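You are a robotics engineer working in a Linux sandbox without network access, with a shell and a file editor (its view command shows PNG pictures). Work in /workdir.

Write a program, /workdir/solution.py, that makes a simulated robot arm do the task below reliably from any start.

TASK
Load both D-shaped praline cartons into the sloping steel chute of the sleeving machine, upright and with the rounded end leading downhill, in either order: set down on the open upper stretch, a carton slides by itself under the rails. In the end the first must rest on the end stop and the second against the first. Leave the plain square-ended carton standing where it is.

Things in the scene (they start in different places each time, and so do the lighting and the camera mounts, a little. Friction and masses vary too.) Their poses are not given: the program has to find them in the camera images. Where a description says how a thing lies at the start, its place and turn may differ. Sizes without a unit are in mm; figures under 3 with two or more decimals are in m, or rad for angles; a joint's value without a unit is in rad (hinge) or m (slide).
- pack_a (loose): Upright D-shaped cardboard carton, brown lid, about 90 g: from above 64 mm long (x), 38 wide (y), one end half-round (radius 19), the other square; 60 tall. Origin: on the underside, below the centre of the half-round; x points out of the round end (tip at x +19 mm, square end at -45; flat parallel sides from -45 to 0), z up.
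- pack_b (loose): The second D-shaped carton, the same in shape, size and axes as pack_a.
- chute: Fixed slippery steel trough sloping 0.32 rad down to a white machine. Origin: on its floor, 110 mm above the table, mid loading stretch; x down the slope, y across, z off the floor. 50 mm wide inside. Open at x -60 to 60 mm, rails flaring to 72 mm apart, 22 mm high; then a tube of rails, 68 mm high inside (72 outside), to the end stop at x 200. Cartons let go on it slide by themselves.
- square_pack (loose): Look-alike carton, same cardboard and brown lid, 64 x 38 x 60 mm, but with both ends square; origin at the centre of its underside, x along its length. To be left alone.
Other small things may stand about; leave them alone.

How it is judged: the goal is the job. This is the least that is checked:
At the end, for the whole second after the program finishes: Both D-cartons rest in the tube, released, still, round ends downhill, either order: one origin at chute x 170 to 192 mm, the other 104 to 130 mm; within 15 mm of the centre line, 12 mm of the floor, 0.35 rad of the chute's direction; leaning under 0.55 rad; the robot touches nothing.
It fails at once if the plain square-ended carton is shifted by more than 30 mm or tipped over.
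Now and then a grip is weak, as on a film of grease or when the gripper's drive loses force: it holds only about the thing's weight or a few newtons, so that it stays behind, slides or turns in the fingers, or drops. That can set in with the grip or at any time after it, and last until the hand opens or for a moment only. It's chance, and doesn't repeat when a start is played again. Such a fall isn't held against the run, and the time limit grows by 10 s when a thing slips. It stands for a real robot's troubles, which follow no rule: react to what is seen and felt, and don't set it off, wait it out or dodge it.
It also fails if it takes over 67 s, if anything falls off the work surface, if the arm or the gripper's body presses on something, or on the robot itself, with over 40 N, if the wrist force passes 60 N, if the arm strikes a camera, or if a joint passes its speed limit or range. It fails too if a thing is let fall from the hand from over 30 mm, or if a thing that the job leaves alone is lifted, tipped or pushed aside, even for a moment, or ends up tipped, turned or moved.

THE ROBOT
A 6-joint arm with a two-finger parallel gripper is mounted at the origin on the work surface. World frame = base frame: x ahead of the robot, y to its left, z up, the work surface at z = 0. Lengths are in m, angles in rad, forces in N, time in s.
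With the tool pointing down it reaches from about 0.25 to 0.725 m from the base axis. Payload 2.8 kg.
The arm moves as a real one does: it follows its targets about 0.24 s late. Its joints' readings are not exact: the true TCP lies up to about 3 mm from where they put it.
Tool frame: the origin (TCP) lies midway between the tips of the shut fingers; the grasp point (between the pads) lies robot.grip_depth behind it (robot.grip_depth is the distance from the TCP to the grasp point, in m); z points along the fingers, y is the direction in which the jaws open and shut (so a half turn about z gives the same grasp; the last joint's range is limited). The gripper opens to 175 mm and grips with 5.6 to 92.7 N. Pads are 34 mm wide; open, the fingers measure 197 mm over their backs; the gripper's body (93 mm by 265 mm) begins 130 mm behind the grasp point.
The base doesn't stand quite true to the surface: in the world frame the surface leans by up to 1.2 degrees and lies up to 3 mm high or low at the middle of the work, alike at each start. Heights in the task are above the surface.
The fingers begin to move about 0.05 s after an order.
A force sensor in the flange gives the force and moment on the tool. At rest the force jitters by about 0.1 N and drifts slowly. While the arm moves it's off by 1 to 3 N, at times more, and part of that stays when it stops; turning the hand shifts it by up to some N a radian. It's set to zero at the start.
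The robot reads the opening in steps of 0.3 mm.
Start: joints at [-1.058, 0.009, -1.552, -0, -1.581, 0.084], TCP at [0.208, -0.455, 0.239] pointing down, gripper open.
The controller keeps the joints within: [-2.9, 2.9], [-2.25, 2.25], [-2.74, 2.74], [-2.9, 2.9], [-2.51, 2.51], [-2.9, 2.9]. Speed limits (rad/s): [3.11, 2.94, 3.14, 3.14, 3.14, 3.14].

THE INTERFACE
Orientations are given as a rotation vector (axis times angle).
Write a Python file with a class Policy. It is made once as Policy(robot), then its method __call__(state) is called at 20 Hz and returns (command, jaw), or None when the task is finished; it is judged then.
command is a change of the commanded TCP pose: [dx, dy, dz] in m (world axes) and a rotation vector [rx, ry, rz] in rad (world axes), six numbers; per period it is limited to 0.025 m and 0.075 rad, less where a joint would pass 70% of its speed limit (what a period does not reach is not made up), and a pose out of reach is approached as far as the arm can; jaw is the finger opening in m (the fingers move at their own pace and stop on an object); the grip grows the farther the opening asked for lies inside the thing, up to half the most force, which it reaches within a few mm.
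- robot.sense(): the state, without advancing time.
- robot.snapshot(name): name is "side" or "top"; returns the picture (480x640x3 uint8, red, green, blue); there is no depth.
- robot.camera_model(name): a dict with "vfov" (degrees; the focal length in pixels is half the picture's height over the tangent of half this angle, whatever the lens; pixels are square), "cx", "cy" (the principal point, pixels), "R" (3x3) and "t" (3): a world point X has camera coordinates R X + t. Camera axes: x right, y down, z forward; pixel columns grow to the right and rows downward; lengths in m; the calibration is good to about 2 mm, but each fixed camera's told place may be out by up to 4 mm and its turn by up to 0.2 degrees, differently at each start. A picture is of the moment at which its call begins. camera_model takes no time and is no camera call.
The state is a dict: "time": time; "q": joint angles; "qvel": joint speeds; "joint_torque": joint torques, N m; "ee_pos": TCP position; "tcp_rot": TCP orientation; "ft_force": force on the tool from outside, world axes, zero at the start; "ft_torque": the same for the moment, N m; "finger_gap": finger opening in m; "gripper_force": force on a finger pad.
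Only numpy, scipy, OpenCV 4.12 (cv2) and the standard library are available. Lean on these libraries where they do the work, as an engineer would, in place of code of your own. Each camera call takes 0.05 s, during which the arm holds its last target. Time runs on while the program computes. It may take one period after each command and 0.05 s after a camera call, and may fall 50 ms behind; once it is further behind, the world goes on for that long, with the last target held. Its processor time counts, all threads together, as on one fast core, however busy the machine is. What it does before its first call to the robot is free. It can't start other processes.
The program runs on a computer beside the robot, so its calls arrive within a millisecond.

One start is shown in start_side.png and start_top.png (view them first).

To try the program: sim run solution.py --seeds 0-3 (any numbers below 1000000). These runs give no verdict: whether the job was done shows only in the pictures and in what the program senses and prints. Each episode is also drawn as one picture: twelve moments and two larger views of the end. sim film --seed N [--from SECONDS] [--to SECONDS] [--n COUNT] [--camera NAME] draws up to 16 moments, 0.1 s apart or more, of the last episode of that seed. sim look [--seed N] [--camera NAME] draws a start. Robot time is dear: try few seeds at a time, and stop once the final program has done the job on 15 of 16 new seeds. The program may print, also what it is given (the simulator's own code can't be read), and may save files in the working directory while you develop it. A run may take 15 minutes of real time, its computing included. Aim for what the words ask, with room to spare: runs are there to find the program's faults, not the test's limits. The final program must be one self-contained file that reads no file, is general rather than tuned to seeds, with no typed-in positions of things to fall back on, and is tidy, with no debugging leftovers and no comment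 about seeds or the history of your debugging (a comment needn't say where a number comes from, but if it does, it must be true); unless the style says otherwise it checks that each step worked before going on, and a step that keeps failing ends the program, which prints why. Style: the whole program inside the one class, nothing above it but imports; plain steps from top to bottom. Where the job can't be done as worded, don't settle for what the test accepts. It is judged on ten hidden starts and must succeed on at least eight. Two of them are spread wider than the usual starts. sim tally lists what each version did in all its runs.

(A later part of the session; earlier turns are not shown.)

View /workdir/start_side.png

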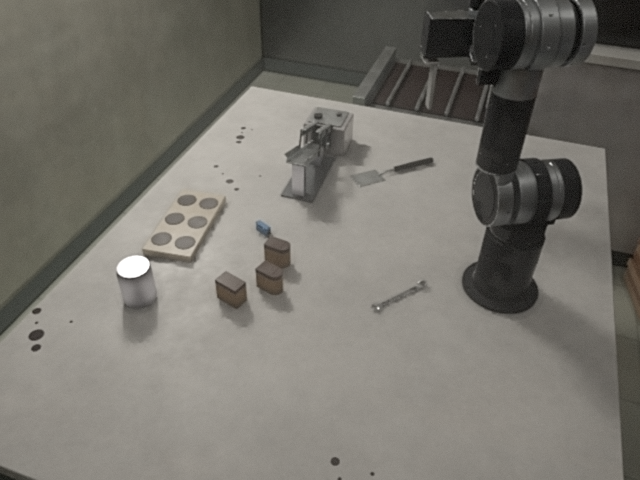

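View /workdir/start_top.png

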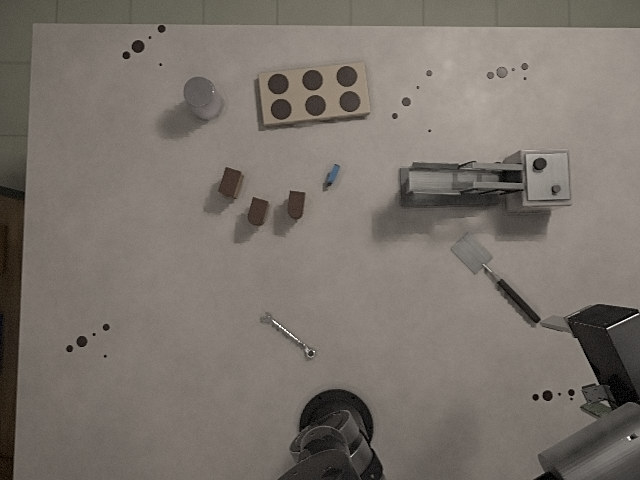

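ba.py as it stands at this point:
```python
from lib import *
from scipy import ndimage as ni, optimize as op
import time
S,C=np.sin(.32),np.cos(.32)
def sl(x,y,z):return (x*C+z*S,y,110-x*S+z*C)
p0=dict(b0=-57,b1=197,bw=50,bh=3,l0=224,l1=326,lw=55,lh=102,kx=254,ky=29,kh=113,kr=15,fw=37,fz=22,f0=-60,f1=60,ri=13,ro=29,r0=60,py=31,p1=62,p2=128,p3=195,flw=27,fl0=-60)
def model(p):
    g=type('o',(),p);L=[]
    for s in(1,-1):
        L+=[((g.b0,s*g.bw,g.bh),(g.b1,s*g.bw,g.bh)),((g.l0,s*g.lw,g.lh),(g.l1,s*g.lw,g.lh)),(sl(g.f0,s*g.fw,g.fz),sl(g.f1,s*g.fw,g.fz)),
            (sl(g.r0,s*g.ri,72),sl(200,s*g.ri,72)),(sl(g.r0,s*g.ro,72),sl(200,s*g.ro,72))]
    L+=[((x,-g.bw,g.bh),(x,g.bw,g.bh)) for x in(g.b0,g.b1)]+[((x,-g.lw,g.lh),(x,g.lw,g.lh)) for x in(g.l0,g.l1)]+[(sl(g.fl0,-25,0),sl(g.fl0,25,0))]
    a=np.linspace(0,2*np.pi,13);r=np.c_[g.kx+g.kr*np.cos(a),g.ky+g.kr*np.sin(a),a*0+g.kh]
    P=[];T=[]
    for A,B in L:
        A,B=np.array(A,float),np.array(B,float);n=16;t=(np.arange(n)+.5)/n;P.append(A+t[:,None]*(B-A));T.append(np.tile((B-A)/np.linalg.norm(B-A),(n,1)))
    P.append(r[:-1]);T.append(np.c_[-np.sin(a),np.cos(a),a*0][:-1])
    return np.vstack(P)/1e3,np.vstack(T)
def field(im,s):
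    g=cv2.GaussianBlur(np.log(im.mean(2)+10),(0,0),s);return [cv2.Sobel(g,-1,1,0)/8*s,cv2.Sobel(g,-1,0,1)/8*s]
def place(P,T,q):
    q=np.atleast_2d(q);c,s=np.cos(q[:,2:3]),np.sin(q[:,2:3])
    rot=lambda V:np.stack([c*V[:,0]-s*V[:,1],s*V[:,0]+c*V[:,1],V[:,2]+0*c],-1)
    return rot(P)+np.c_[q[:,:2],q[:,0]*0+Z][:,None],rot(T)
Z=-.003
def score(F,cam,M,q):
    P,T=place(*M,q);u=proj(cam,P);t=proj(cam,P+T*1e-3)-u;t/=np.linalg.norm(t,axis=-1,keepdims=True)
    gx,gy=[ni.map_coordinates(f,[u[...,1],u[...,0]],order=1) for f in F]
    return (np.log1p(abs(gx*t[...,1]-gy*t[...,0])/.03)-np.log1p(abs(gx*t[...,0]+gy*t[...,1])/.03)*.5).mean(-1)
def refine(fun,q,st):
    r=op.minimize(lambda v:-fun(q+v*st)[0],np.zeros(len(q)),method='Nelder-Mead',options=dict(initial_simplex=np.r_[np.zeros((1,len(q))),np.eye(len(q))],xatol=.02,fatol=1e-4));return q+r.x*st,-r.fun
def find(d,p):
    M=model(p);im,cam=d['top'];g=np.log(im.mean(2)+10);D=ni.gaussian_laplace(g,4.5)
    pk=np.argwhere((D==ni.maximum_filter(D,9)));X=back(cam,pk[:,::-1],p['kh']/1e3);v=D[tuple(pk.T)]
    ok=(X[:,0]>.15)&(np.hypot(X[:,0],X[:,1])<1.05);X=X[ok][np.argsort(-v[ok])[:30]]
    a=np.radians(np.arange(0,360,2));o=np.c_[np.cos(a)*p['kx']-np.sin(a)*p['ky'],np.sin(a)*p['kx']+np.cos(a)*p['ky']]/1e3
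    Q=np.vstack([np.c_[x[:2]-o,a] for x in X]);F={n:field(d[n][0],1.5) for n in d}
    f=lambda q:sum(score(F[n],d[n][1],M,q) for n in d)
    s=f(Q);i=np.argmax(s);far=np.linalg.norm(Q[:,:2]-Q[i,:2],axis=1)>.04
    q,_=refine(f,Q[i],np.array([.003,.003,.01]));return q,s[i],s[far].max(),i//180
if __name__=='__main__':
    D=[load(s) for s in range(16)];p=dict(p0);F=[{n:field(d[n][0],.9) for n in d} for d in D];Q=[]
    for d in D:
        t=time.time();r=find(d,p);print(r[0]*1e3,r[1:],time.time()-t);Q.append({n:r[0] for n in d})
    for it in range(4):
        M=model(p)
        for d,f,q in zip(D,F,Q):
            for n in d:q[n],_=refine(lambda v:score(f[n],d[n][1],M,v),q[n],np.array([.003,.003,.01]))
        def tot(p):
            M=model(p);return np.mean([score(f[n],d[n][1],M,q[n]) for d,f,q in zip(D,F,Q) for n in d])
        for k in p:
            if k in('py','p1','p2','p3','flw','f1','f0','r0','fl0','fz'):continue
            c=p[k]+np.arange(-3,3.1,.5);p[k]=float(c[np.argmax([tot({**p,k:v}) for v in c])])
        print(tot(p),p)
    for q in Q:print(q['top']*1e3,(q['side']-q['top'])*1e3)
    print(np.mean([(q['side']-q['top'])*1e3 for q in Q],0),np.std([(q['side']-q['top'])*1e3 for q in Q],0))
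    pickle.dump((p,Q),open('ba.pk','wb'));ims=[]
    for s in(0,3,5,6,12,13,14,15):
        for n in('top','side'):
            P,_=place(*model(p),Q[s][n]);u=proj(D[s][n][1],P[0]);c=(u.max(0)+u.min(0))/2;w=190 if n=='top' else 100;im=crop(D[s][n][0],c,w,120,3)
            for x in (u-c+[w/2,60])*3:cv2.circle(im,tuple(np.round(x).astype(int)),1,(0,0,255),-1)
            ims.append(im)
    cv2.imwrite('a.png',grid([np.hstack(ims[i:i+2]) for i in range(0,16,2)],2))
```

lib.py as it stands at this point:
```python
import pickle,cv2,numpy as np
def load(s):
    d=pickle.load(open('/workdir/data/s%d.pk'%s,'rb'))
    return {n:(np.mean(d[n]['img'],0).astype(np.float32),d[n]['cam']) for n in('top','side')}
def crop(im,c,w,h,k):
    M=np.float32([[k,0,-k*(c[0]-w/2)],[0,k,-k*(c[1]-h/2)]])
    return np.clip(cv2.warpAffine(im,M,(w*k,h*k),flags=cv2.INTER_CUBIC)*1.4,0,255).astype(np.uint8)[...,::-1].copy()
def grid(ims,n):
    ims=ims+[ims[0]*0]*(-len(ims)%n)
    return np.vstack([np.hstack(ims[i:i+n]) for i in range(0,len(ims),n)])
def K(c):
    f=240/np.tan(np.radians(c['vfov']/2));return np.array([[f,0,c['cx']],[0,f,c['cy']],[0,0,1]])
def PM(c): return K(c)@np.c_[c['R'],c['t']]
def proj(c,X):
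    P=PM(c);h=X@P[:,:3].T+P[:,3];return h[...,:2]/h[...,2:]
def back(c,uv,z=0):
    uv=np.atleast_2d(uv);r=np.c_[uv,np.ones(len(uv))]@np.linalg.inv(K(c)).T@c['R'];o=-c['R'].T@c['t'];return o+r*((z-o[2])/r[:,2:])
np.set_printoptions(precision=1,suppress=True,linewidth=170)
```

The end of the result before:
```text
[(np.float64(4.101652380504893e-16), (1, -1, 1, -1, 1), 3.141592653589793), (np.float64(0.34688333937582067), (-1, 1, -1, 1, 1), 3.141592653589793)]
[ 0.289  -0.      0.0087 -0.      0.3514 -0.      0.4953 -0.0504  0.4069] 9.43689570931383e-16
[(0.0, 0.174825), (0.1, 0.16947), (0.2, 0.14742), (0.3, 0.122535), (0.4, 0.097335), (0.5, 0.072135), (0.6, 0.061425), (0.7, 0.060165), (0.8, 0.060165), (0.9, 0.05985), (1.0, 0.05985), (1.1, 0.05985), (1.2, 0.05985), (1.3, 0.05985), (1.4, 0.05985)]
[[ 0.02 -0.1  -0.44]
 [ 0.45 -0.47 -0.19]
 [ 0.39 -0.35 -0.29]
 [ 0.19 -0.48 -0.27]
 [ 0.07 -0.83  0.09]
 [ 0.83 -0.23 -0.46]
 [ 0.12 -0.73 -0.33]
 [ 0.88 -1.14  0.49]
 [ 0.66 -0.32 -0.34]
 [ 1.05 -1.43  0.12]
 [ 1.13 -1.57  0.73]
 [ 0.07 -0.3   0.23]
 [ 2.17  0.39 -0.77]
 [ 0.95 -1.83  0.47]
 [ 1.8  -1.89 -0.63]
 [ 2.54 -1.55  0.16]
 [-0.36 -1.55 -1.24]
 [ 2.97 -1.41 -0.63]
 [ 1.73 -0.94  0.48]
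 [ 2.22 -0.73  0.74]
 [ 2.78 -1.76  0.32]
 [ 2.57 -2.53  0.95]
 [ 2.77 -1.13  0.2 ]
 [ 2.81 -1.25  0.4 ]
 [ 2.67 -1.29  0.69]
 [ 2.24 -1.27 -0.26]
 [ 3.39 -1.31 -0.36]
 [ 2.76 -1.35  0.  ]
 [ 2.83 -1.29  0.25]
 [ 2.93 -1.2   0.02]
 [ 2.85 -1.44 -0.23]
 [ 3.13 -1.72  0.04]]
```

```bash
cd /workdir; cat > solution.py <<'E'
import itertools

import cv2
import numpy as np
from scipy import ndimage, optimize
from scipy.spatial.transform import Rotation


class Policy:
    """Loads the two D-shaped cartons into the chute; `job` lists the steps.

    Poses are 4x4 matrices, lengths in m. A carton's frame here is that of the task,
    moved to the centre of its 64 x 38 x 60 mm bounding box.
    """

    PERIOD = 0.05
    SURFACE = -0.003                        # table height in the work area, by triangulation
    TRAVEL = 0.225                          # TCP height that clears everything
    HALF = np.array([0.032, 0.019, 0.030])  # half the size of a carton
    RIM = 0.010                             # depth of its lid
    SLOPE = 0.32
    LOAD_X = -0.010                         # chute x of a carton's centre when it is let go
    HOVER = 0.060                           # height over the chute floor before that
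    FINGER = 0.011                          # thickness of a finger
    SQUEEZE = 0.010                         # how far inside a carton the jaw is ordered
    ROOM = 0.007                            # clearance wanted on both faces of a finger
    JOINT_RANGE = np.array([2.8, 2.1, 2.45, 2.7, 2.3, 2.8])
    UPRIGHT, ON_END, UPSIDE_DOWN = (0, 0, 0), (0, -np.pi / 2, 0), (np.pi, 0, 0)
    ON_LEFT, ON_RIGHT = (-np.pi / 2, 0, 0), (np.pi / 2, 0, 0)

    class Failure(Exception):
        """The job cannot go on."""

    def __init__(self, robot):
        self.robot = robot
        self.script = self.job()

    def __call__(self, state):
        self.state = state
        try:
            return next(self.script, None)
        except self.Failure as reason:
            print("Gave up:", reason)
            return None

    # ------------------------------------------------------------------ the job

    def job(self):
        self.target, self.jaw = self.tcp(), 0.07
        self.joints = home = np.array(self.state["q"])

        self.set_up_cameras()
        self.find_chute()
        cartons = self.find_cartons_at_start()

        for _ in range(8):
            plan = self.plan(cartons)
            if (yield from self.pick(plan)):
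                if plan["to_chute"]:
                    yield from self.load(plan)
                else:
                    yield from self.set_down(plan)
            yield from self.rise()
            yield from self.move(self.forward(home), swing=True)
            yield from self.settle(0.01)

            view = self.colour_view("top")
            loaded = self.count_loaded(view)
            self.say(f"{loaded} of 2 cartons in the tube")
            if loaded == 2:
                return
            cartons = self.find_loose_cartons(view, 2 - loaded)
        raise self.Failure("too many attempts without getting both cartons in")

    def pick(self, plan):
        """Grasp a carton and lift it; True if it came along."""
        grasp = plan["grasp"]
        above = self.raised(grasp, plan["lift"])
        self.jaw = plan["opening"]
        yield from self.move(self.at_height(grasp, self.TRAVEL), swing=True)
        yield from self.move(above)
        yield from self.settle()
        if (yield from self.feel_towards(grasp, speed=0.05, limit=6.0)):
            self.say("a finger met something on the way down")
            return False

        self.width = plan["width"]
        yield from self.set_jaw(self.width - self.SQUEEZE)
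        if not self.holding():
            self.say(f"the fingers closed to {self.state['finger_gap'] * 1000:.0f} mm")
            yield from self.set_jaw(plan["opening"])
            return False
        return (yield from self.carry([self.at_height(grasp, self.TRAVEL)]))

    def load(self, plan):
        """Set the held carton on the chute's open stretch and let it slide."""
        hover = self.in_chute(self.HOVER) @ plan["hold"]
        if not (yield from self.carry(self.route(hover))):
            return
        yield from self.settle()
        hold = self.measure_hold(plan["hold"])
        yield from self.move(self.in_chute(0.03) @ hold, speed=0.12)
        yield from self.move(self.in_chute(0.008) @ hold, speed=0.08)
        yield from self.settle()
        touched = yield from self.feel_towards(self.in_chute(-0.006) @ hold, speed=0.012, limit=2.5)
        if not touched:
            self.say("did not feel the chute's floor")
        yield from self.set_jaw(self.width + 0.018)
        yield from self.wait(0.5)
        yield from self.move(self.target @ self.pose((0, 0, -0.04)))

    def set_down(self, plan):
        """Put the held carton on a free spot of the table, turned as planned."""
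        release = plan["release"]
        if not (yield from self.carry(self.route(self.at_height(release, self.TRAVEL))
                                      + [self.raised(release, 0.03)])):
            return
        yield from self.settle()
        yield from self.feel_towards(self.raised(release, -0.008), speed=0.02, limit=3.0)
        yield from self.set_jaw(self.width + 0.03)

    def say(self, text):
        print(f"{self.state['time']:5.1f} s  {text}")

    # ------------------------------------------------------------------ moving

    def send(self, pose):
        turn = Rotation.from_matrix(pose[:3, :3] @ self.target[:3, :3].T).as_rotvec()
        command = np.r_[pose[:3, 3] - self.target[:3, 3], turn]
        self.target = pose
        yield command, self.jaw

    def wait(self, seconds):
        for _ in range(round(seconds / self.PERIOD)):
            yield from self.send(self.target)

    def settle(self, tolerance=0.0012):
        """Wait for the arm to catch up with its target."""
        for _ in range(30):
            if np.abs(self.tcp() - self.target)[:3].dot([0.1, 0.1, 0.1, 1]).max() < tolerance:
                return
            yield from self.wait(self.PERIOD)
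        self.target = self.tcp()

    def path(self, goal, speed, swing=False):
        """Poses, one per period, to the goal: on a straight line, or a swing of the joints."""
        first, last = self.inverse(self.target), self.inverse(goal)
        if first is None or last is None:
            raise self.Failure(f"cannot reach {goal[:3, 3].round(3)}")
        shares = np.linspace(0, 1, 21)

        def poses(shares):
            result = np.array([self.forward(first + s * (last - first)) for s in shares])
            if not swing:
                result[:, :3, 3] = np.outer(1 - shares, self.target[:3, 3]) + np.outer(shares, goal[:3, 3])
            return result

        sample = poses(shares)
        length = np.linalg.norm(np.diff(sample[:, :3, 3], axis=0), axis=1).max() * 20
        turns = Rotation.from_matrix(sample[:, :3, :3])
        angle = (turns[1:] * turns[:-1].inv()).magnitude().max() * 20
        cruise = max(length / speed, angle / 1.4, np.abs(last - first).max() / 1.7, 0.1)
        ramp = min(7, int(np.ceil(cruise / self.PERIOD)))
        steps = np.convolve(np.ones(int(np.ceil(cruise / self.PERIOD))), np.ones(ramp))
        return poses(np.cumsum(steps) / steps.sum())

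    def move(self, goal, speed=0.3, swing=False):
        for pose in self.path(goal, 0.46 if swing else speed, swing):
            yield from self.send(pose)

    def rise(self):
        if self.target[2, 3] < self.TRAVEL - 0.01:
            yield from self.move(self.at_height(self.target, self.TRAVEL))

    def carry(self, goals):
        """Move through the goals with a carton; False as soon as it is lost."""
        for goal in goals:
            for pose in self.path(goal, 0.25):
                yield from self.send(pose)
                if not self.holding():
                    self.say("the carton slipped out of the fingers")
                    yield from self.settle(0.01)
                    return False
        return True

    def feel_towards(self, goal, speed, limit):
        """Creep to the goal; True if something pushed back and stopped the hand."""
        rest = []
        for _ in range(3):
            yield from self.wait(self.PERIOD)
            rest.append(self.state["ft_force"][2])
        for pose in list(self.path(goal, speed)) + [goal] * 6:
            yield from self.send(pose)
            if self.state["ft_force"][2] - np.mean(rest) > limit:
                yield from self.send(self.raised(self.tcp(), 0.001))
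                return True
        return False

    def set_jaw(self, opening):
        """Order an opening and wait until the fingers stop."""
        self.jaw = opening
        yield from self.wait(0.2)
        for _ in range(20):
            gap = self.state["finger_gap"]
            yield from self.wait(self.PERIOD)
            if abs(self.state["finger_gap"] - gap) < 0.0005:
                return

    def holding(self):
        return abs(self.state["finger_gap"] - self.width) < 0.6 * self.SQUEEZE

    # ------------------------------------------------------------------ geometry

    @staticmethod
    def pose(position=(0, 0, 0), turn=(0, 0, 0)):
        result = np.eye(4)
        result[:3, :3] = cv2.Rodrigues(np.array(turn, float))[0]
        result[:3, 3] = position
        return result

    @staticmethod
    def apply(pose, points):
        return points @ pose[:3, :3].T + pose[:3, 3]

    @staticmethod
    def box(low, high, counts=(2, 2, 2)):
        """A grid of points that fills a box."""
        return np.array(list(itertools.product(*map(np.linspace, low, high, counts))))

    def tcp(self):
        return self.pose(self.state["ee_pos"], self.state["tcp_rot"])

    def raised(self, pose, height):
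        return self.pose((0, 0, height)) @ pose

    def at_height(self, pose, height):
        return self.raised(pose, height - pose[2, 3])

    def resting(self, x, y, yaw, rest):
        """Pose of a carton that rests on the table."""
        result = self.pose((x, y, 0), (0, 0, yaw)) @ self.pose(turn=rest)
        return self.at_height(result, self.SURFACE + np.abs(result[2, :3]) @ self.HALF)

    def in_chute(self, height):
        """Pose of a carton this high over the floor of the loading stretch."""
        return self.chute @ self.pose((self.LOAD_X, 0, self.HALF[2] + height))

    def forward(self, q):
        """TCP pose for joint angles; the link sizes were fitted to the robot's own readings."""
        links = [((0, 0, 0.289), (0, 0, q[0])), ((0, 0.0087, 0), (0, q[1], 0)),
                 ((0, 0, 0.3514), (0, -q[2], 0)), ((0, 0, 0.4953), (0, 0, q[3])),
                 ((0, -0.0504, 0), (0, -q[4], 0)), ((0, 0, 0.0), (0, 0, q[5] + np.pi)),
                 ((0, 0, 0.4069), (0, 0, 0))]
        result = np.eye(4)
        for link in links:
            result = result @ self.pose(*link)
        return result

    def inverse(self, pose):
        """Joint angles (elbow up) for a TCP pose, or None if it is out of reach."""
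        wrist = pose[:3, 3] - 0.4069 * pose[:3, 2]
        bearing = np.arctan2(wrist[1], wrist[0])
        guess = [bearing, 0.3, -1.3, 0, -1.55, bearing - np.arctan2(pose[1, 0], pose[0, 0])]
        fit = optimize.least_squares(lambda q: (self.forward(q) - pose)[:3].ravel(), guess,
                                     method="lm", max_nfev=150, xtol=1e-6)
        q = (fit.x + np.pi) % (2 * np.pi) - np.pi
        return q if fit.cost < 1e-9 and q[2] < 0 and q[4] < 0 else None

    def reachable(self, *poses):
        """True if the poses lie well inside the joints' ranges, the wrist on the same side."""
        last = None
        for pose in poses:
            q = self.inverse(pose)
            if q is None or np.any(np.abs(q) > self.JOINT_RANGE) or q[2] > -0.25 or q[4] > -0.4:
                return False
            last = q
        return last is not None

    def hand_boxes(self, opening):
        """Corners (low, high) of the fingers, the body and its bracket, in the tool frame."""
        inner, outer = opening / 2, opening / 2 + self.FINGER
        return [((-0.017, inner, -0.14), (0.017, outer, 0)), ((-0.017, -outer, -0.14), (0.017, -inner, 0)),
                ((-0.047, -0.133, -0.25), (0.047, 0.133, -0.14)), ((-0.095, -0.02, -0.19), (-0.047, 0.02, -0.135))]

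    # ------------------------------------------------------------------ planning

    def clearance(self, tool, opening, others):
        """Distance from the open hand to the other cartons, the chute and low clutter."""
        counts = [(5, 2, 15), (5, 2, 15), (4, 10, 3), (2, 2, 2)]
        points = self.apply(tool, self.hand_points(opening, counts))
        solids = [(pose, -self.HALF, self.HALF) for pose in others] + [
            (self.chute, (-0.062, -0.038, -0.15), (0.06, 0.038, 0.023)),
            (self.chute, (0.06, -0.035, -0.12), (0.21, 0.035, 0.073)),
            (self.chute_foot, (0.21, -0.072, 0), (0.335, 0.072, 0.115))]
        gaps = []
        for pose, low, high in solids:
            local = self.apply(np.linalg.inv(pose), points)
            gaps.append(np.linalg.norm(local - np.clip(local, low, high), axis=1).min())
        low = points[points[:, 2] < self.SURFACE + 0.027]
        if len(low):
            gaps.append(self.sample(self.clutter_gap, "top", low).min())
        return min(gaps)

    def hand_points(self, opening, counts):
        return np.vstack([self.box(*corners, n) for corners, n in zip(self.hand_boxes(opening), counts)])

    def grasps(self, carton, others, axis, lean, offset):
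        """Both ways round of a grasp with the jaws along a level axis of the carton.

        The hand leans by `lean` about that axis; the TCP is `offset` (carton frame) from the
        centre. The opening is the one that best shares the room on both faces of the fingers.
        """
        jaw = carton[:3, axis]
        width = 2 * self.HALF[axis]
        along = Rotation.from_rotvec(lean * jaw).apply([0, 0, -1])
        for side in (1, -1):
            tool = np.eye(4)
            tool[:3] = np.c_[np.cross(side * jaw, along), side * jaw, along, self.apply(carton, np.array(offset))]
            room, margin = max((min(self.clearance(tool, width + 2 * m, others), m), m)
                               for m in (0.016, 0.012, 0.009, 0.007, 0.005))
            yield dict(grasp=tool, hold=np.linalg.inv(carton) @ tool, width=width, room=room,
                       opening=width + 2 * margin, lift=np.abs(carton[2, :3]) @ self.HALF + 0.025)

    def plan(self, cartons):
        """Choose the next carton and grasp: into the chute if possible, else to a free spot."""
        options = []
        for carton in cartons:
            others = [self.square] + [c for c in cartons if c is not carton]
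            if carton[2, 2] > 0.9:
                for lean in (0, -0.16, -0.32, -0.48):
                    for plan in self.grasps(carton, others, 1, lean, (-0.002, 0, -0.017 * np.sin(lean))):
                        merit = min(plan["room"], 0.012) + 0.002 * lean
                        options.append(dict(plan, to_chute=True, merit=merit, others=others))
                for plan in self.grasps(carton, others, 0, 0, (0, 0, 0)):
                    merit = min(plan["room"] - 0.002, self.ROOM)
                    options.append(dict(plan, to_chute=False, merit=merit, others=others, rest=self.UPRIGHT))
            else:
                options += self.righting_options(carton, others)

        here = self.inverse(self.target)
        for plan in sorted(options, key=lambda p: -p["merit"] + 1e-5 * self.wrist_travel(p)):
            if plan["room"] < 0.002 or not self.reachable(plan["grasp"], self.at_height(plan["grasp"], self.TRAVEL)):
                continue
            if plan["to_chute"]:
                if not self.reachable(self.in_chute(self.HOVER) @ plan["hold"]):
                    continue
            elif not self.choose_release(plan):
                continue
            self.obstacles = plan["others"]
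            self.say(f"taking the carton at {plan['grasp'][:2, 3].round(3)} to the "
                     f"{'chute' if plan['to_chute'] else 'table'}, {plan['room'] * 1000:.0f} mm of room")
            return plan
        raise self.Failure("no carton can be grasped without touching something else")

    def wrist_travel(self, plan):
        """Roughly how far the last joint turns between grasp and chute."""
        def last_joint(pose):
            angle = np.arctan2(pose[1, 3], pose[0, 3]) - np.arctan2(pose[1, 0], pose[0, 0])
            return (angle + np.pi) % (2 * np.pi) - np.pi
        start = last_joint(plan["grasp"])
        return abs(last_joint(self.in_chute(0) @ plan["hold"]) - start) if plan["to_chute"] else abs(start)

    def righting_options(self, carton, others):
        """Grasps for a quarter turn of a fallen carton towards upright."""
        if carton[2, 2] < -0.9:
            axis, rest, new_up = 1, self.ON_END, np.eye(3)[0]
        else:
            axis, rest, new_up = (1 if carton[2, 0] > 0.9 else 0), self.UPRIGHT, np.eye(3)[2]
        sense = np.sign(np.cross([0, 0, 1], carton[:3, :3] @ new_up) @ carton[:3, axis])
        return [dict(plan, to_chute=False, others=others, rest=rest,
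                     merit=min(plan["room"], 0.012) - 0.003 - 0.002 * abs(lean - 0.78))
                for lean in (0.78, 0.6, 0.95)
                for plan in self.grasps(carton, others, axis, sense * lean, -0.006 * new_up)]

    def choose_release(self, plan):
        """Add to the plan a reachable pose that puts the carton on bare table near by."""
        spots = self.box((0.3, -0.3, self.SURFACE), (0.62, 0.42, self.SURFACE), (17, 37, 1))
        free = np.minimum(self.sample(self.bare_gap, "top", spots), 0.085)
        spots = spots[np.argsort(0.03 * np.linalg.norm(spots - plan["grasp"][:3, 3], axis=1) - free)]
        for spot in spots[:40:4]:
            tools = [self.resting(*spot[:2], yaw, plan["rest"]) @ plan["hold"] for yaw in np.arange(16) * np.pi / 8]
            tools.sort(key=lambda tool: -tool[:3, 1] @ plan["grasp"][:3, 1])
            for tool in tools:
                if (self.clearance(tool, plan["width"] + 0.03, plan["others"]) > 0.02
                        and self.reachable(tool, self.at_height(tool, self.TRAVEL))):
                    plan["release"] = tool
                    return True
        return False

    def route(self, goal):
        """Poses leading to the goal, if need be with a detour so as not to pass over a carton."""
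        start, end = self.target[:2, 3], goal[:2, 3]
        across = np.array([[0, -1], [1, 0]]) @ (end - start) / np.linalg.norm(end - start)

        def merit(shift):
            via = (start + end) / 2 + shift * across
            track = np.vstack([np.linspace(start, via, 20), np.linspace(via, end, 20)])
            gaps = np.linalg.norm(track - self.square[:2, 3], axis=1)
            return min(gaps.min(), 0.1) - 0.1 * abs(shift) - (not 0.33 < np.linalg.norm(via) < 0.68 and shift != 0)

        shift = max(np.arange(-4, 5) * 0.04, key=merit)
        if shift == 0:
            return [goal]
        via = self.forward((self.inverse(self.target) + self.inverse(goal)) / 2)
        via[:3, 3] = *((start + end) / 2 + shift * across), self.TRAVEL
        return [via, goal] if self.reachable(via) else [goal]

    # ------------------------------------------------------------------ seeing

    def set_up_cameras(self):
        self.cameras = {}
        for name in ("top", "side"):
            model = self.robot.camera_model(name)
            focal = 240 / np.tan(np.radians(model["vfov"]) / 2)
            lens = np.array([[focal, 0, model["cx"]], [0, focal, model["cy"]], [0, 0, 1]])
            self.cameras[name] = lens @ np.c_[model["R"], model["t"]]

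    def project(self, name, points):
        pixels = self.apply(self.cameras[name], points)
        return pixels[..., :2] / pixels[..., 2:]

    def eye(self, name):
        return -np.linalg.solve(self.cameras[name][:, :3], self.cameras[name][:, 3])

    def locate(self, pixels, height):
        """Points at a given height that the top camera sees at these pixels."""
        rays = np.linalg.solve(self.cameras["top"][:, :3], np.c_[pixels, np.ones(len(pixels))].T).T
        return self.eye("top") + rays * (height - self.eye("top")[2]) / rays[:, 2:]

    def sample(self, image, name, points):
        pixels = self.project(name, points)
        return ndimage.map_coordinates(image, [pixels[..., 1], pixels[..., 0]], order=1)

    def picture(self, name, count=2):
        return np.mean([self.robot.snapshot(name) for _ in range(count)], axis=0, dtype=np.float32)

    def colour_view(self, name):
        """Log ratios red/green and green/blue, and log brightness, relative to the surroundings."""
        picture = self.picture(name)
        small = cv2.resize(picture, None, fx=0.125, fy=0.125, interpolation=cv2.INTER_AREA)
        around = cv2.resize(cv2.medianBlur(small.astype(np.uint8), 21).astype(np.float32), picture.shape[1::-1])
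        red, green, blue = cv2.split(np.log((picture + 8) / (around + 8)))
        return cv2.merge([red - green, green - blue, green])

    @staticmethod
    def peaks(image, count, spacing):
        """Pixels (column, row) of the highest local maxima."""
        rows, columns = np.nonzero(image == cv2.dilate(image, np.ones((spacing, spacing))))
        return np.c_[columns, rows][np.argsort(-image[rows, columns])[:count]]

    @staticmethod
    def polish(cost, start, steps, limit=150):
        """Local minimum of a cost near the start: (parameters, cost)."""
        start, steps = np.array(start, float), np.array(steps)
        simplex = np.vstack([np.zeros(len(start)), np.eye(len(start))])
        fit = optimize.minimize(lambda v: cost(start + v * steps), simplex[0], method="Nelder-Mead",
                                options=dict(initial_simplex=simplex, xatol=0.05, fatol=1, maxfev=limit))
        return start + fit.x * steps, fit.fun

    def chute_edges(self, trough):
        """Points on the chute's edges and their directions, in a level frame under its origin.

        The base plate, the machine's cover and its knob were measured in camera pictures.
        """
        lines = [self.apply(trough, np.array([(-0.06, -0.025, 0), (-0.06, 0.025, 0)]))]
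        for side in (1, -1):
            for x0, x1, y, z in ((-0.06, 0.06, 0.0365, 0.022), (0.06, 0.2, 0.015, 0.072), (0.06, 0.2, 0.029, 0.072)):
                lines.append(self.apply(trough, np.array([(x0, side * y, z), (x1, side * y, z)])))
        for x0, x1, y, z in ((-0.057, 0.2025, 0.051, 0.002), (0.2275, 0.3275, 0.056, 0.1055)):
            corners = np.array([(x0, y, z), (x1, y, z), (x1, -y, z), (x0, -y, z)])
            lines += list(zip(corners, np.roll(corners, 1, axis=0)))
        points = [np.linspace(a, b, 33)[1::2] for a, b in lines]
        directions = [np.tile((b - a) / np.linalg.norm(b - a), (16, 1)) for a, b in lines]
        knob, angles = np.array([0.255, 0.03, 0.1135]), np.arange(12) * np.pi / 6
        points.append(knob + 0.016 * np.c_[np.cos(angles), np.sin(angles), 0 * angles])
        directions.append(np.c_[-np.sin(angles), np.cos(angles), 0 * angles])
        return np.vstack(points), np.vstack(directions), knob

    def find_chute(self):
        """Match the chute's edges in both pictures, and bring the two cameras to agree on it."""
        trough = self.pose((0, 0, 0.11), (0, self.SLOPE, 0))
        points, directions, knob = self.chute_edges(trough)
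        grey = {name: np.log(self.picture(name, 3).mean(axis=2) + 10) for name in self.cameras}

        def gradients(blur):
            smooth = {name: cv2.GaussianBlur(image, (0, 0), blur) for name, image in grey.items()}
            return {name: np.gradient(image * blur / 0.03) for name, image in smooth.items()}

        def match(name, field, places):
            places = np.atleast_2d(places)
            turns = Rotation.from_euler("z", places[:, 2:]).as_matrix().transpose(0, 2, 1)
            world = points @ turns + np.c_[places[:, :2], np.full(len(places), self.SURFACE)][:, None]
            along = self.project(name, world + 0.001 * directions @ turns) - self.project(name, world)
            u, v = np.moveaxis(along / np.linalg.norm(along, axis=2, keepdims=True), 2, 0)
            down, right = (self.sample(image, name, world) for image in field[name])
            return np.mean(np.log1p(abs(right * v - down * u)) - 0.5 * np.log1p(abs(right * u + down * v)), axis=1)

        # Try every dark spot as the knob, with every heading.
        spots = self.locate(self.peaks(ndimage.gaussian_laplace(grey["top"], 4.5), 200, 9), knob[2])
        spots = spots[(spots[:, 0] > 0.2) & (np.hypot(spots[:, 0], spots[:, 1]) < 1.05)][:50]
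        yaws = np.radians(np.arange(0, 360, 2))
        levers = Rotation.from_euler("z", yaws[:, None]).apply(knob)[:, :2]
        places = np.vstack([np.c_[spot[:2] - levers, yaws] for spot in spots])
        coarse, fine, steps = gradients(1.5), gradients(0.9), (0.003, 0.003, 0.01)
        best = places[np.argsort(-match("top", coarse, places))[:200]]
        place = best[np.argmax(match("top", coarse, best) + match("side", coarse, best))]

        seen = {}
        for name in self.cameras:
            rough, _ = self.polish(lambda p: -match(name, coarse, p)[0], place, steps)
            seen[name], cost = self.polish(lambda p: -match(name, fine, p)[0], rough, steps)
            if -cost < 0.6:
                raise self.Failure(f"the {name} camera does not show the chute")
        if np.linalg.norm((seen["top"] - seen["side"])[:2]) > 0.025:
            raise self.Failure("the cameras disagree about the chute")

        # The side camera is the less exact one, above all along its line of sight.
        place = seen["top"] + np.array([0.4, 0.2, 0.3]) * (seen["side"] - seen["top"])
        for name in self.cameras:
            self.cameras[name] = self.cameras[name] @ self.pose((*(seen[name] - place)[:2], 0))
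        self.chute_foot = self.pose((*place[:2], self.SURFACE), (0, 0, place[2]))
        self.chute = self.chute_foot @ trough
        self.say(f"chute at {place[:2].round(3)}, heading {place[2]:.2f}")

    def outline(self, rounded, low, high):
        """Vertices of the slice of a carton between two heights."""
        x, y, _ = self.HALF
        angles = np.linspace(-np.pi / 2, np.pi / 2, 9)
        nose = np.c_[x - y + y * np.cos(angles), y * np.sin(angles)] if rounded else [(x, -y), (x, y)]
        ring = np.vstack([nose, [(-x, y), (-x, -y)]])
        return np.vstack([np.c_[ring, np.full(len(ring), z)] for z in (low, high)])

    @staticmethod
    def fill(image, pixels, value):
        cv2.fillConvexPoly(image, cv2.convexHull(np.round(pixels * 16).astype(np.int32)), value, shift=4)

    def cover(self, name, solids, margin):
        """Mask of the pixels on or near some convex solids."""
        mask = np.zeros((480, 640), np.uint8)
        for points in solids:
            self.fill(mask, self.project(name, points), 1)
        return cv2.dilate(mask, np.ones((2 * margin + 1,) * 2)) > 0

    def carton_misfit(self, name, view, centre, hidden, rounded=True):
        """A function of a carton's pose: the share of the colour near `centre` it leaves unexplained.

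        Wall, lid rim and lid top each have a known hue but a free strength, as light and glare vary.
        """
        size, scale, top = 60, 3, self.HALF[2]
        corner = np.clip(np.round(self.project(name, centre)).astype(int) - size // 2, 0, (640 - size, 480 - size))
        window = np.s_[corner[1]:corner[1] + size, corner[0]:corner[0] + size]
        shown = ~hidden[window].ravel()
        colour = view[window][..., :2].reshape(-1, 2)[shown].astype(float)
        colour -= colour.sum(axis=0) / max(len(colour), 1)
        hues = np.array([(1, 1.1), (1, 0.55), (1, 0.5)])
        parts = [self.outline(rounded, *span) for span in ((-top, top - self.RIM), (top - self.RIM, top), (top, top))]
        eye, total, paint = self.eye(name), np.sum(colour ** 2) + 1e-6, (255 * np.eye(3)).tolist()

        def misfit(pose):
            eye_height = (eye - pose[:3, 3]) @ pose[:3, 2]
            canvas = np.zeros((size * scale, size * scale, 3), np.uint8)
            for part in (0, 1, 2) if eye_height > top else (1, 0):
                pixels = self.project(name, self.apply(pose, parts[part]))
                self.fill(canvas, (pixels - corner + 0.5) * scale - 0.5, paint[part])
            areas = cv2.resize(canvas, (size, size), interpolation=cv2.INTER_AREA)
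            areas = cv2.GaussianBlur(areas, (5, 5), 0.6).reshape(-1, 3)[shown] / 255
            sums = np.ones(len(areas)) @ areas
            gram = (areas.T @ areas - np.outer(sums, sums) / max(len(areas), 1)) * (hues @ hues.T)
            overlap = np.sum(areas.T @ colour * hues, axis=1)
            strength = np.maximum(np.linalg.solve(gram + 0.1 * np.eye(3), overlap), 0)
            return 1 - (2 * strength @ overlap - strength @ gram @ strength) / total

        return misfit

    def fit_resting(self, view, pixel, hidden, rounded, rests):
        """Best (misfit, pose) of a carton on the table near a pixel of the top picture."""
        centre = self.locate([pixel], self.SURFACE + 0.03)[0]
        misfit = self.carton_misfit("top", view, centre, hidden, rounded)
        fits = []
        for rest in rests:
            def cost(place):
                return misfit(self.resting(*place, rest))
            yaw = min(np.arange(16) * np.pi / 8, key=lambda yaw: cost((*centre[:2], yaw)))
            place, _ = self.polish(cost, (*centre[:2], yaw), (0.004, 0.004, 0.15), 40)
            quarter = [np.pi / 2, -np.pi / 2] if rest in (self.ON_LEFT, self.ON_RIGHT) else []
            for turn in [0, np.pi] + quarter:
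                better, value = self.polish(cost, place + (0, 0, turn), (0.002, 0.002, 0.06), 50)
                fits.append((value, self.resting(*better, rest)))
        return min(fits, key=lambda fit: fit[0])

    def brown_spots(self, view, hidden, count):
        """Pixels of the top picture at the middle of carton-sized brown patches within reach."""
        brown = np.clip(view[..., 0], 0, 0.15) * ~hidden
        score = cv2.GaussianBlur(brown, (0, 0), 6) - cv2.GaussianBlur(brown, (0, 0), 14)
        pixels = self.peaks(score, 40, 17)
        x, y, _ = self.locate(pixels, 0.03).T
        return pixels[(np.hypot(x, y) < 0.78) & (x > 0.05) & (score[pixels[:, 1], pixels[:, 0]] > 0.012)][:count]

    def carton_cover(self, poses, margin=2):
        return self.cover("top", [self.apply(pose, self.box(-self.HALF, self.HALF)) for pose in poses], margin)

    def find_cartons_at_start(self):
        """Poses of the two D-cartons; notes the square one and what else is on the table."""
        view = self.colour_view("top")
        nothing = np.zeros(view.shape[:2], bool)
        rough = [(*self.fit_resting(view, pixel, nothing, False, [self.UPRIGHT]), pixel)
                 for pixel in self.brown_spots(view, nothing, 5)]
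        rough = sorted(rough, key=lambda fit: fit[0])[:3]
        if len(rough) < 3:
            raise self.Failure("fewer than three cartons in view")

        fits = []
        for _, pose, pixel in rough:
            hidden = self.carton_cover([other for _, other, _ in rough if other is not pose])
            fits.append([self.fit_resting(view, pixel, hidden, rounded, [self.UPRIGHT]) for rounded in (True, False)])
        fits.sort(key=lambda fit: fit[0][0] - fit[1][0])
        self.debug = fits
        chosen = [fits[0][0], fits[1][0], fits[2][1]]
        if max(misfit for misfit, _ in chosen) > 0.6:
            raise self.Failure("cannot make out two D-shaped cartons and a square one")
        *cartons, self.square = [pose for _, pose in chosen]
        self.scenery = (cv2.GaussianBlur(view[..., 0], (0, 0), 1.5) > 0.06) & ~self.carton_cover(cartons, 4)
        self.scenery = cv2.dilate(self.scenery.astype(np.uint8), np.ones((5, 5))) > 0
        self.map_table(view, cartons)
        return cartons

    def find_loose_cartons(self, view, count):
        """Poses of the D-cartons still on the table, however they lie."""
        tube = self.apply(self.chute, self.box((0.06, -0.025, 0), (0.2, 0.025, 0.07)))
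        hidden = self.scenery | self.cover("top", [tube], 1)
        rests = [self.UPRIGHT, self.ON_LEFT, self.ON_RIGHT, self.ON_END, self.UPSIDE_DOWN]
        cartons = []
        for _ in range(count):
            for pixel in self.brown_spots(view, hidden, 3):
                misfit, pose = self.fit_resting(view, pixel, hidden, True, rests[:1])
                if misfit > 0.08:
                    misfit, pose = self.fit_resting(view, pixel, hidden, True, rests)
                if misfit < 0.6:
                    cartons.append(pose)
                    hidden = hidden | self.carton_cover([pose])
                    break
        if not cartons:
            raise self.Failure("a carton is neither in its place in the tube nor to be seen on the table")
        self.map_table(view, cartons)
        return cartons

    def map_table(self, view, cartons):
        """Distance maps over the top picture: to coloured or dark clutter, and to anything at all."""
        smooth = cv2.GaussianBlur(view, (0, 0), 1)
        clutter = (np.abs(smooth[..., :2]).max(axis=2) > 0.15) | (smooth[..., 2] < -1.1)
        edges = np.hypot(*np.gradient(smooth[..., 2])) > 0.04
        metres = np.linalg.norm(np.subtract(*self.locate([(320, 240), (321, 240)], self.SURFACE)))
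        self.clutter_gap, self.bare_gap = (
            metres * cv2.distanceTransform((~mask).astype(np.uint8), cv2.DIST_L2, 5)
            for mask in (clutter & ~self.carton_cover(cartons + [self.square], 4), clutter | edges))

    def measure_hold(self, hold):
        """The TCP's pose in the frame of the held carton, as both cameras see it now."""
        tool = self.tcp()
        expected = tool @ np.linalg.inv(hold)
        hand = [self.apply(tool, self.box(*corners)) for corners in self.hand_boxes(self.width)]
        misfits = [self.carton_misfit(name, self.colour_view(name), expected[:3, 3] - (0, 0, 0.008),
                                      self.cover(name, hand, 1)) for name in self.cameras]

        def moved(change):
            return expected @ self.pose(change[:3], (0, change[3], 0))

        def cost(change):
            return sum(misfit(moved(change)) for misfit in misfits)

        starts = [(0, 0, drop, pitch) for drop in (0, -0.012, -0.024) for pitch in (-0.6, -0.3, 0, 0.3, 0.6)]
        change, value = min((self.polish(cost, start, (0.004, 0.004, 0.004, 0.1))
                             for start in sorted(starts, key=cost)[:2]), key=lambda fit: fit[1])
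        self.say(f"carton off by {(change[:3] * 1000).round()} mm, {change[3]:.2f} rad in the hand ({value:.2f})")
        return np.linalg.inv(moved(change)) @ tool

    def count_loaded(self, view):
        """How many places in the tube, counted from the end stop, show a brown lid."""
        count = 0
        for low, high in ((0.146, 0.186), (0.082, 0.122)):
            lid = self.apply(self.chute, self.box((low, -0.006, 0.06), (high, 0.006, 0.06), (12, 4, 1)))
            brown = np.percentile(self.sample(view[..., 0], "top", lid), 25)
            print("lid", brown)
            if brown < 0.08:
                break
            count += 1
        return count
E
cat > off.py <<'E'
from lib import *
import time,sys,importlib
from solution import Policy
class Fake:
    def __init__(s,d):s.d=d;s.k=0
    def camera_model(s,n):return s.d[n]['cam']
    def snapshot(s,n):s.k+=1;return s.d[n]['img'][s.k%len(s.d[n]['img'])]
def mk(s):
    d=pickle.load(open('data/s%d.pk'%s,'rb'));p=Policy(Fake(d));p.state=d['st'];p.target=p.tcp();p.set_up_cameras();return p
def draw(p,im,name,poses,c,w,h,k):
    o=crop(im.astype('f'),c,w,h,k)
    for P,r in poses:
        for sp in((.03,.03),(-.03,.03)):
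            u=(p.project(name,p.apply(P,p.outline(r,*sp)))-c+[w/2,h/2])*k
            cv2.polylines(o,[cv2.convexHull(np.round(u).astype(np.int32))],True,(0,255,0) if r else (0,0,255),1)
    return o
if __name__=='__main__':
  ims=[]
  for s in range(16):
    p=mk(s);t=time.process_time();p.find_chute();t1=time.process_time();c=p.find_cartons_at_start();t2=time.process_time();pl=p.plan(c);t3=time.process_time()
    print(s,'t %.2f %.2f %.2f'%(t1-t,t2-t1,t3-t2),[(round(float(a[0]),3),round(float(b[0]),3)) for a,b in p.debug])
    ps=[(x,1) for x in c]+[(p.square,0)]
    cc=p.project('top',np.mean([x[:3,3] for x,_ in ps],0))
    ims.append(draw(p,p.picture('top'),'top',ps,cc,160,130,3))
  cv2.imwrite('a.png',grid(ims,4))
E
OMP_NUM_THREADS=1 OPENBLAS_NUM_THREADS=1 python3 off.py
```

View /workdir/a.png

```text
  0.0 s  chute at [ 0.6 -0.1], heading 4.80
  0.0 s  taking the carton at [0.4 0.3] to the chute, 16 mm of room
0 t 0.61 1.20 0.04 [(0.058, 0.096), (0.089, 0.124), (0.072, 0.05)]
  0.0 s  chute at [ 0.7 -0.2], heading 4.98
  0.0 s  taking the carton at [0.6 0.3] to the chute, 16 mm of room
1 t 0.46 1.16 0.04 [(0.037, 0.071), (0.029, 0.063), (0.064, 0.036)]
  0.0 s  chute at [ 0.6 -0.2], heading 4.88
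  0.0 s  taking the carton at [0.5 0.1] to the chute, 16 mm of room
2 t 0.49 1.17 0.04 [(0.049, 0.091), (0.053, 0.092), (0.078, 0.049)]
  0.0 s  chute at [ 0.6 -0.2], heading 4.76
  0.0 s  taking the carton at [0.6 0.3] to the chute, 16 mm of room
3 t 0.45 1.25 0.04 [(0.085, 0.165), (0.071, 0.114), (0.073, 0.053)]
  0.0 s  chute at [ 0.7 -0.1], heading 4.62
  0.0 s  taking the carton at [0.5 0. ] to the chute, 16 mm of room
4 t 0.43 1.16 0.04 [(0.046, 0.081), (0.058, 0.084), (0.061, 0.038)]
  0.0 s  chute at [ 0.7 -0. ], heading 4.58
  0.0 s  taking the carton at [ 0.5 -0. ] to the chute, 16 mm of room
5 t 0.59 1.16 0.04 [(0.078, 0.152), (0.042, 0.072), (0.102, 0.077)]
  0.0 s  chute at [ 0.5 -0.2], heading 4.63
  0.0 s  taking the carton at [0.4 0.3] to the chute, 16 mm of room
6 t 0.48 1.26 0.04 [(0.035, 0.063), (0.057, 0.081), (0.076, 0.051)]
  0.0 s  chute at [ 0.7 -0.2], heading 4.87
  0.0 s  taking the carton at [0.5 0.1] to the chute, 16 mm of room
7 t 0.47 1.29 0.04 [(0.051, 0.096), (0.058, 0.095), (0.103, 0.071)]
  0.0 s  chute at [ 0.5 -0.1], heading 4.90
  0.0 s  taking the carton at [0.4 0.3] to the chute, 16 mm of room
8 t 0.50 1.27 0.04 [(0.083, 0.113), (0.065, 0.089), (0.092, 0.079)]
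  0.0 s  chute at [ 0.6 -0.1], heading 4.88
  0.0 s  taking the carton at [0.4 0.3] to the chute, 16 mm of room
9 t 0.46 1.23 0.04 [(0.115, 0.17), (0.106, 0.147), (0.163, 0.131)]
  0.0 s  chute at [ 0.6 -0.1], heading 4.50
  0.0 s  taking the carton at [0.4 0.3] to the chute, 16 mm of room
10 t 0.46 1.27 0.04 [(0.064, 0.103), (0.074, 0.109), (0.09, 0.065)]
  0.0 s  chute at [ 0.6 -0.2], heading 4.96
  0.0 s  taking the carton at [ 0.6 -0. ] to the chute, 16 mm of room
11 t 0.45 1.20 0.04 [(0.063, 0.096), (0.063, 0.094), (0.096, 0.071)]
  0.0 s  chute at [ 0.6 -0. ], heading 4.96
  0.0 s  taking the carton at [0.5 0.4] to the chute, 16 mm of room
12 t 0.56 1.26 0.04 [(0.078, 0.115), (0.076, 0.103), (0.062, 0.045)]
  0.0 s  chute at [0.6 0. ], heading 4.56
  0.0 s  taking the carton at [0.5 0.2] to the chute, 12 mm of room
13 t 0.46 1.11 0.04 [(0.073, 0.099), (0.09, 0.109), (0.092, 0.064)]
  0.0 s  chute at [ 0.5 -0.2], heading 4.93
  0.0 s  taking the carton at [0.5 0.4] to the chute, 16 mm of room
14 t 0.50 1.19 0.04 [(0.067, 0.13), (0.055, 0.097), (0.059, 0.031)]
  0.0 s  chute at [ 0.6 -0. ], heading 4.88
  0.0 s  taking the carton at [0.5 0.2] to the chute, 16 mm of room
15 t 0.48 1.25 0.04 [(0.07, 0.097), (0.06, 0.084), (0.078, 0.05)]
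```

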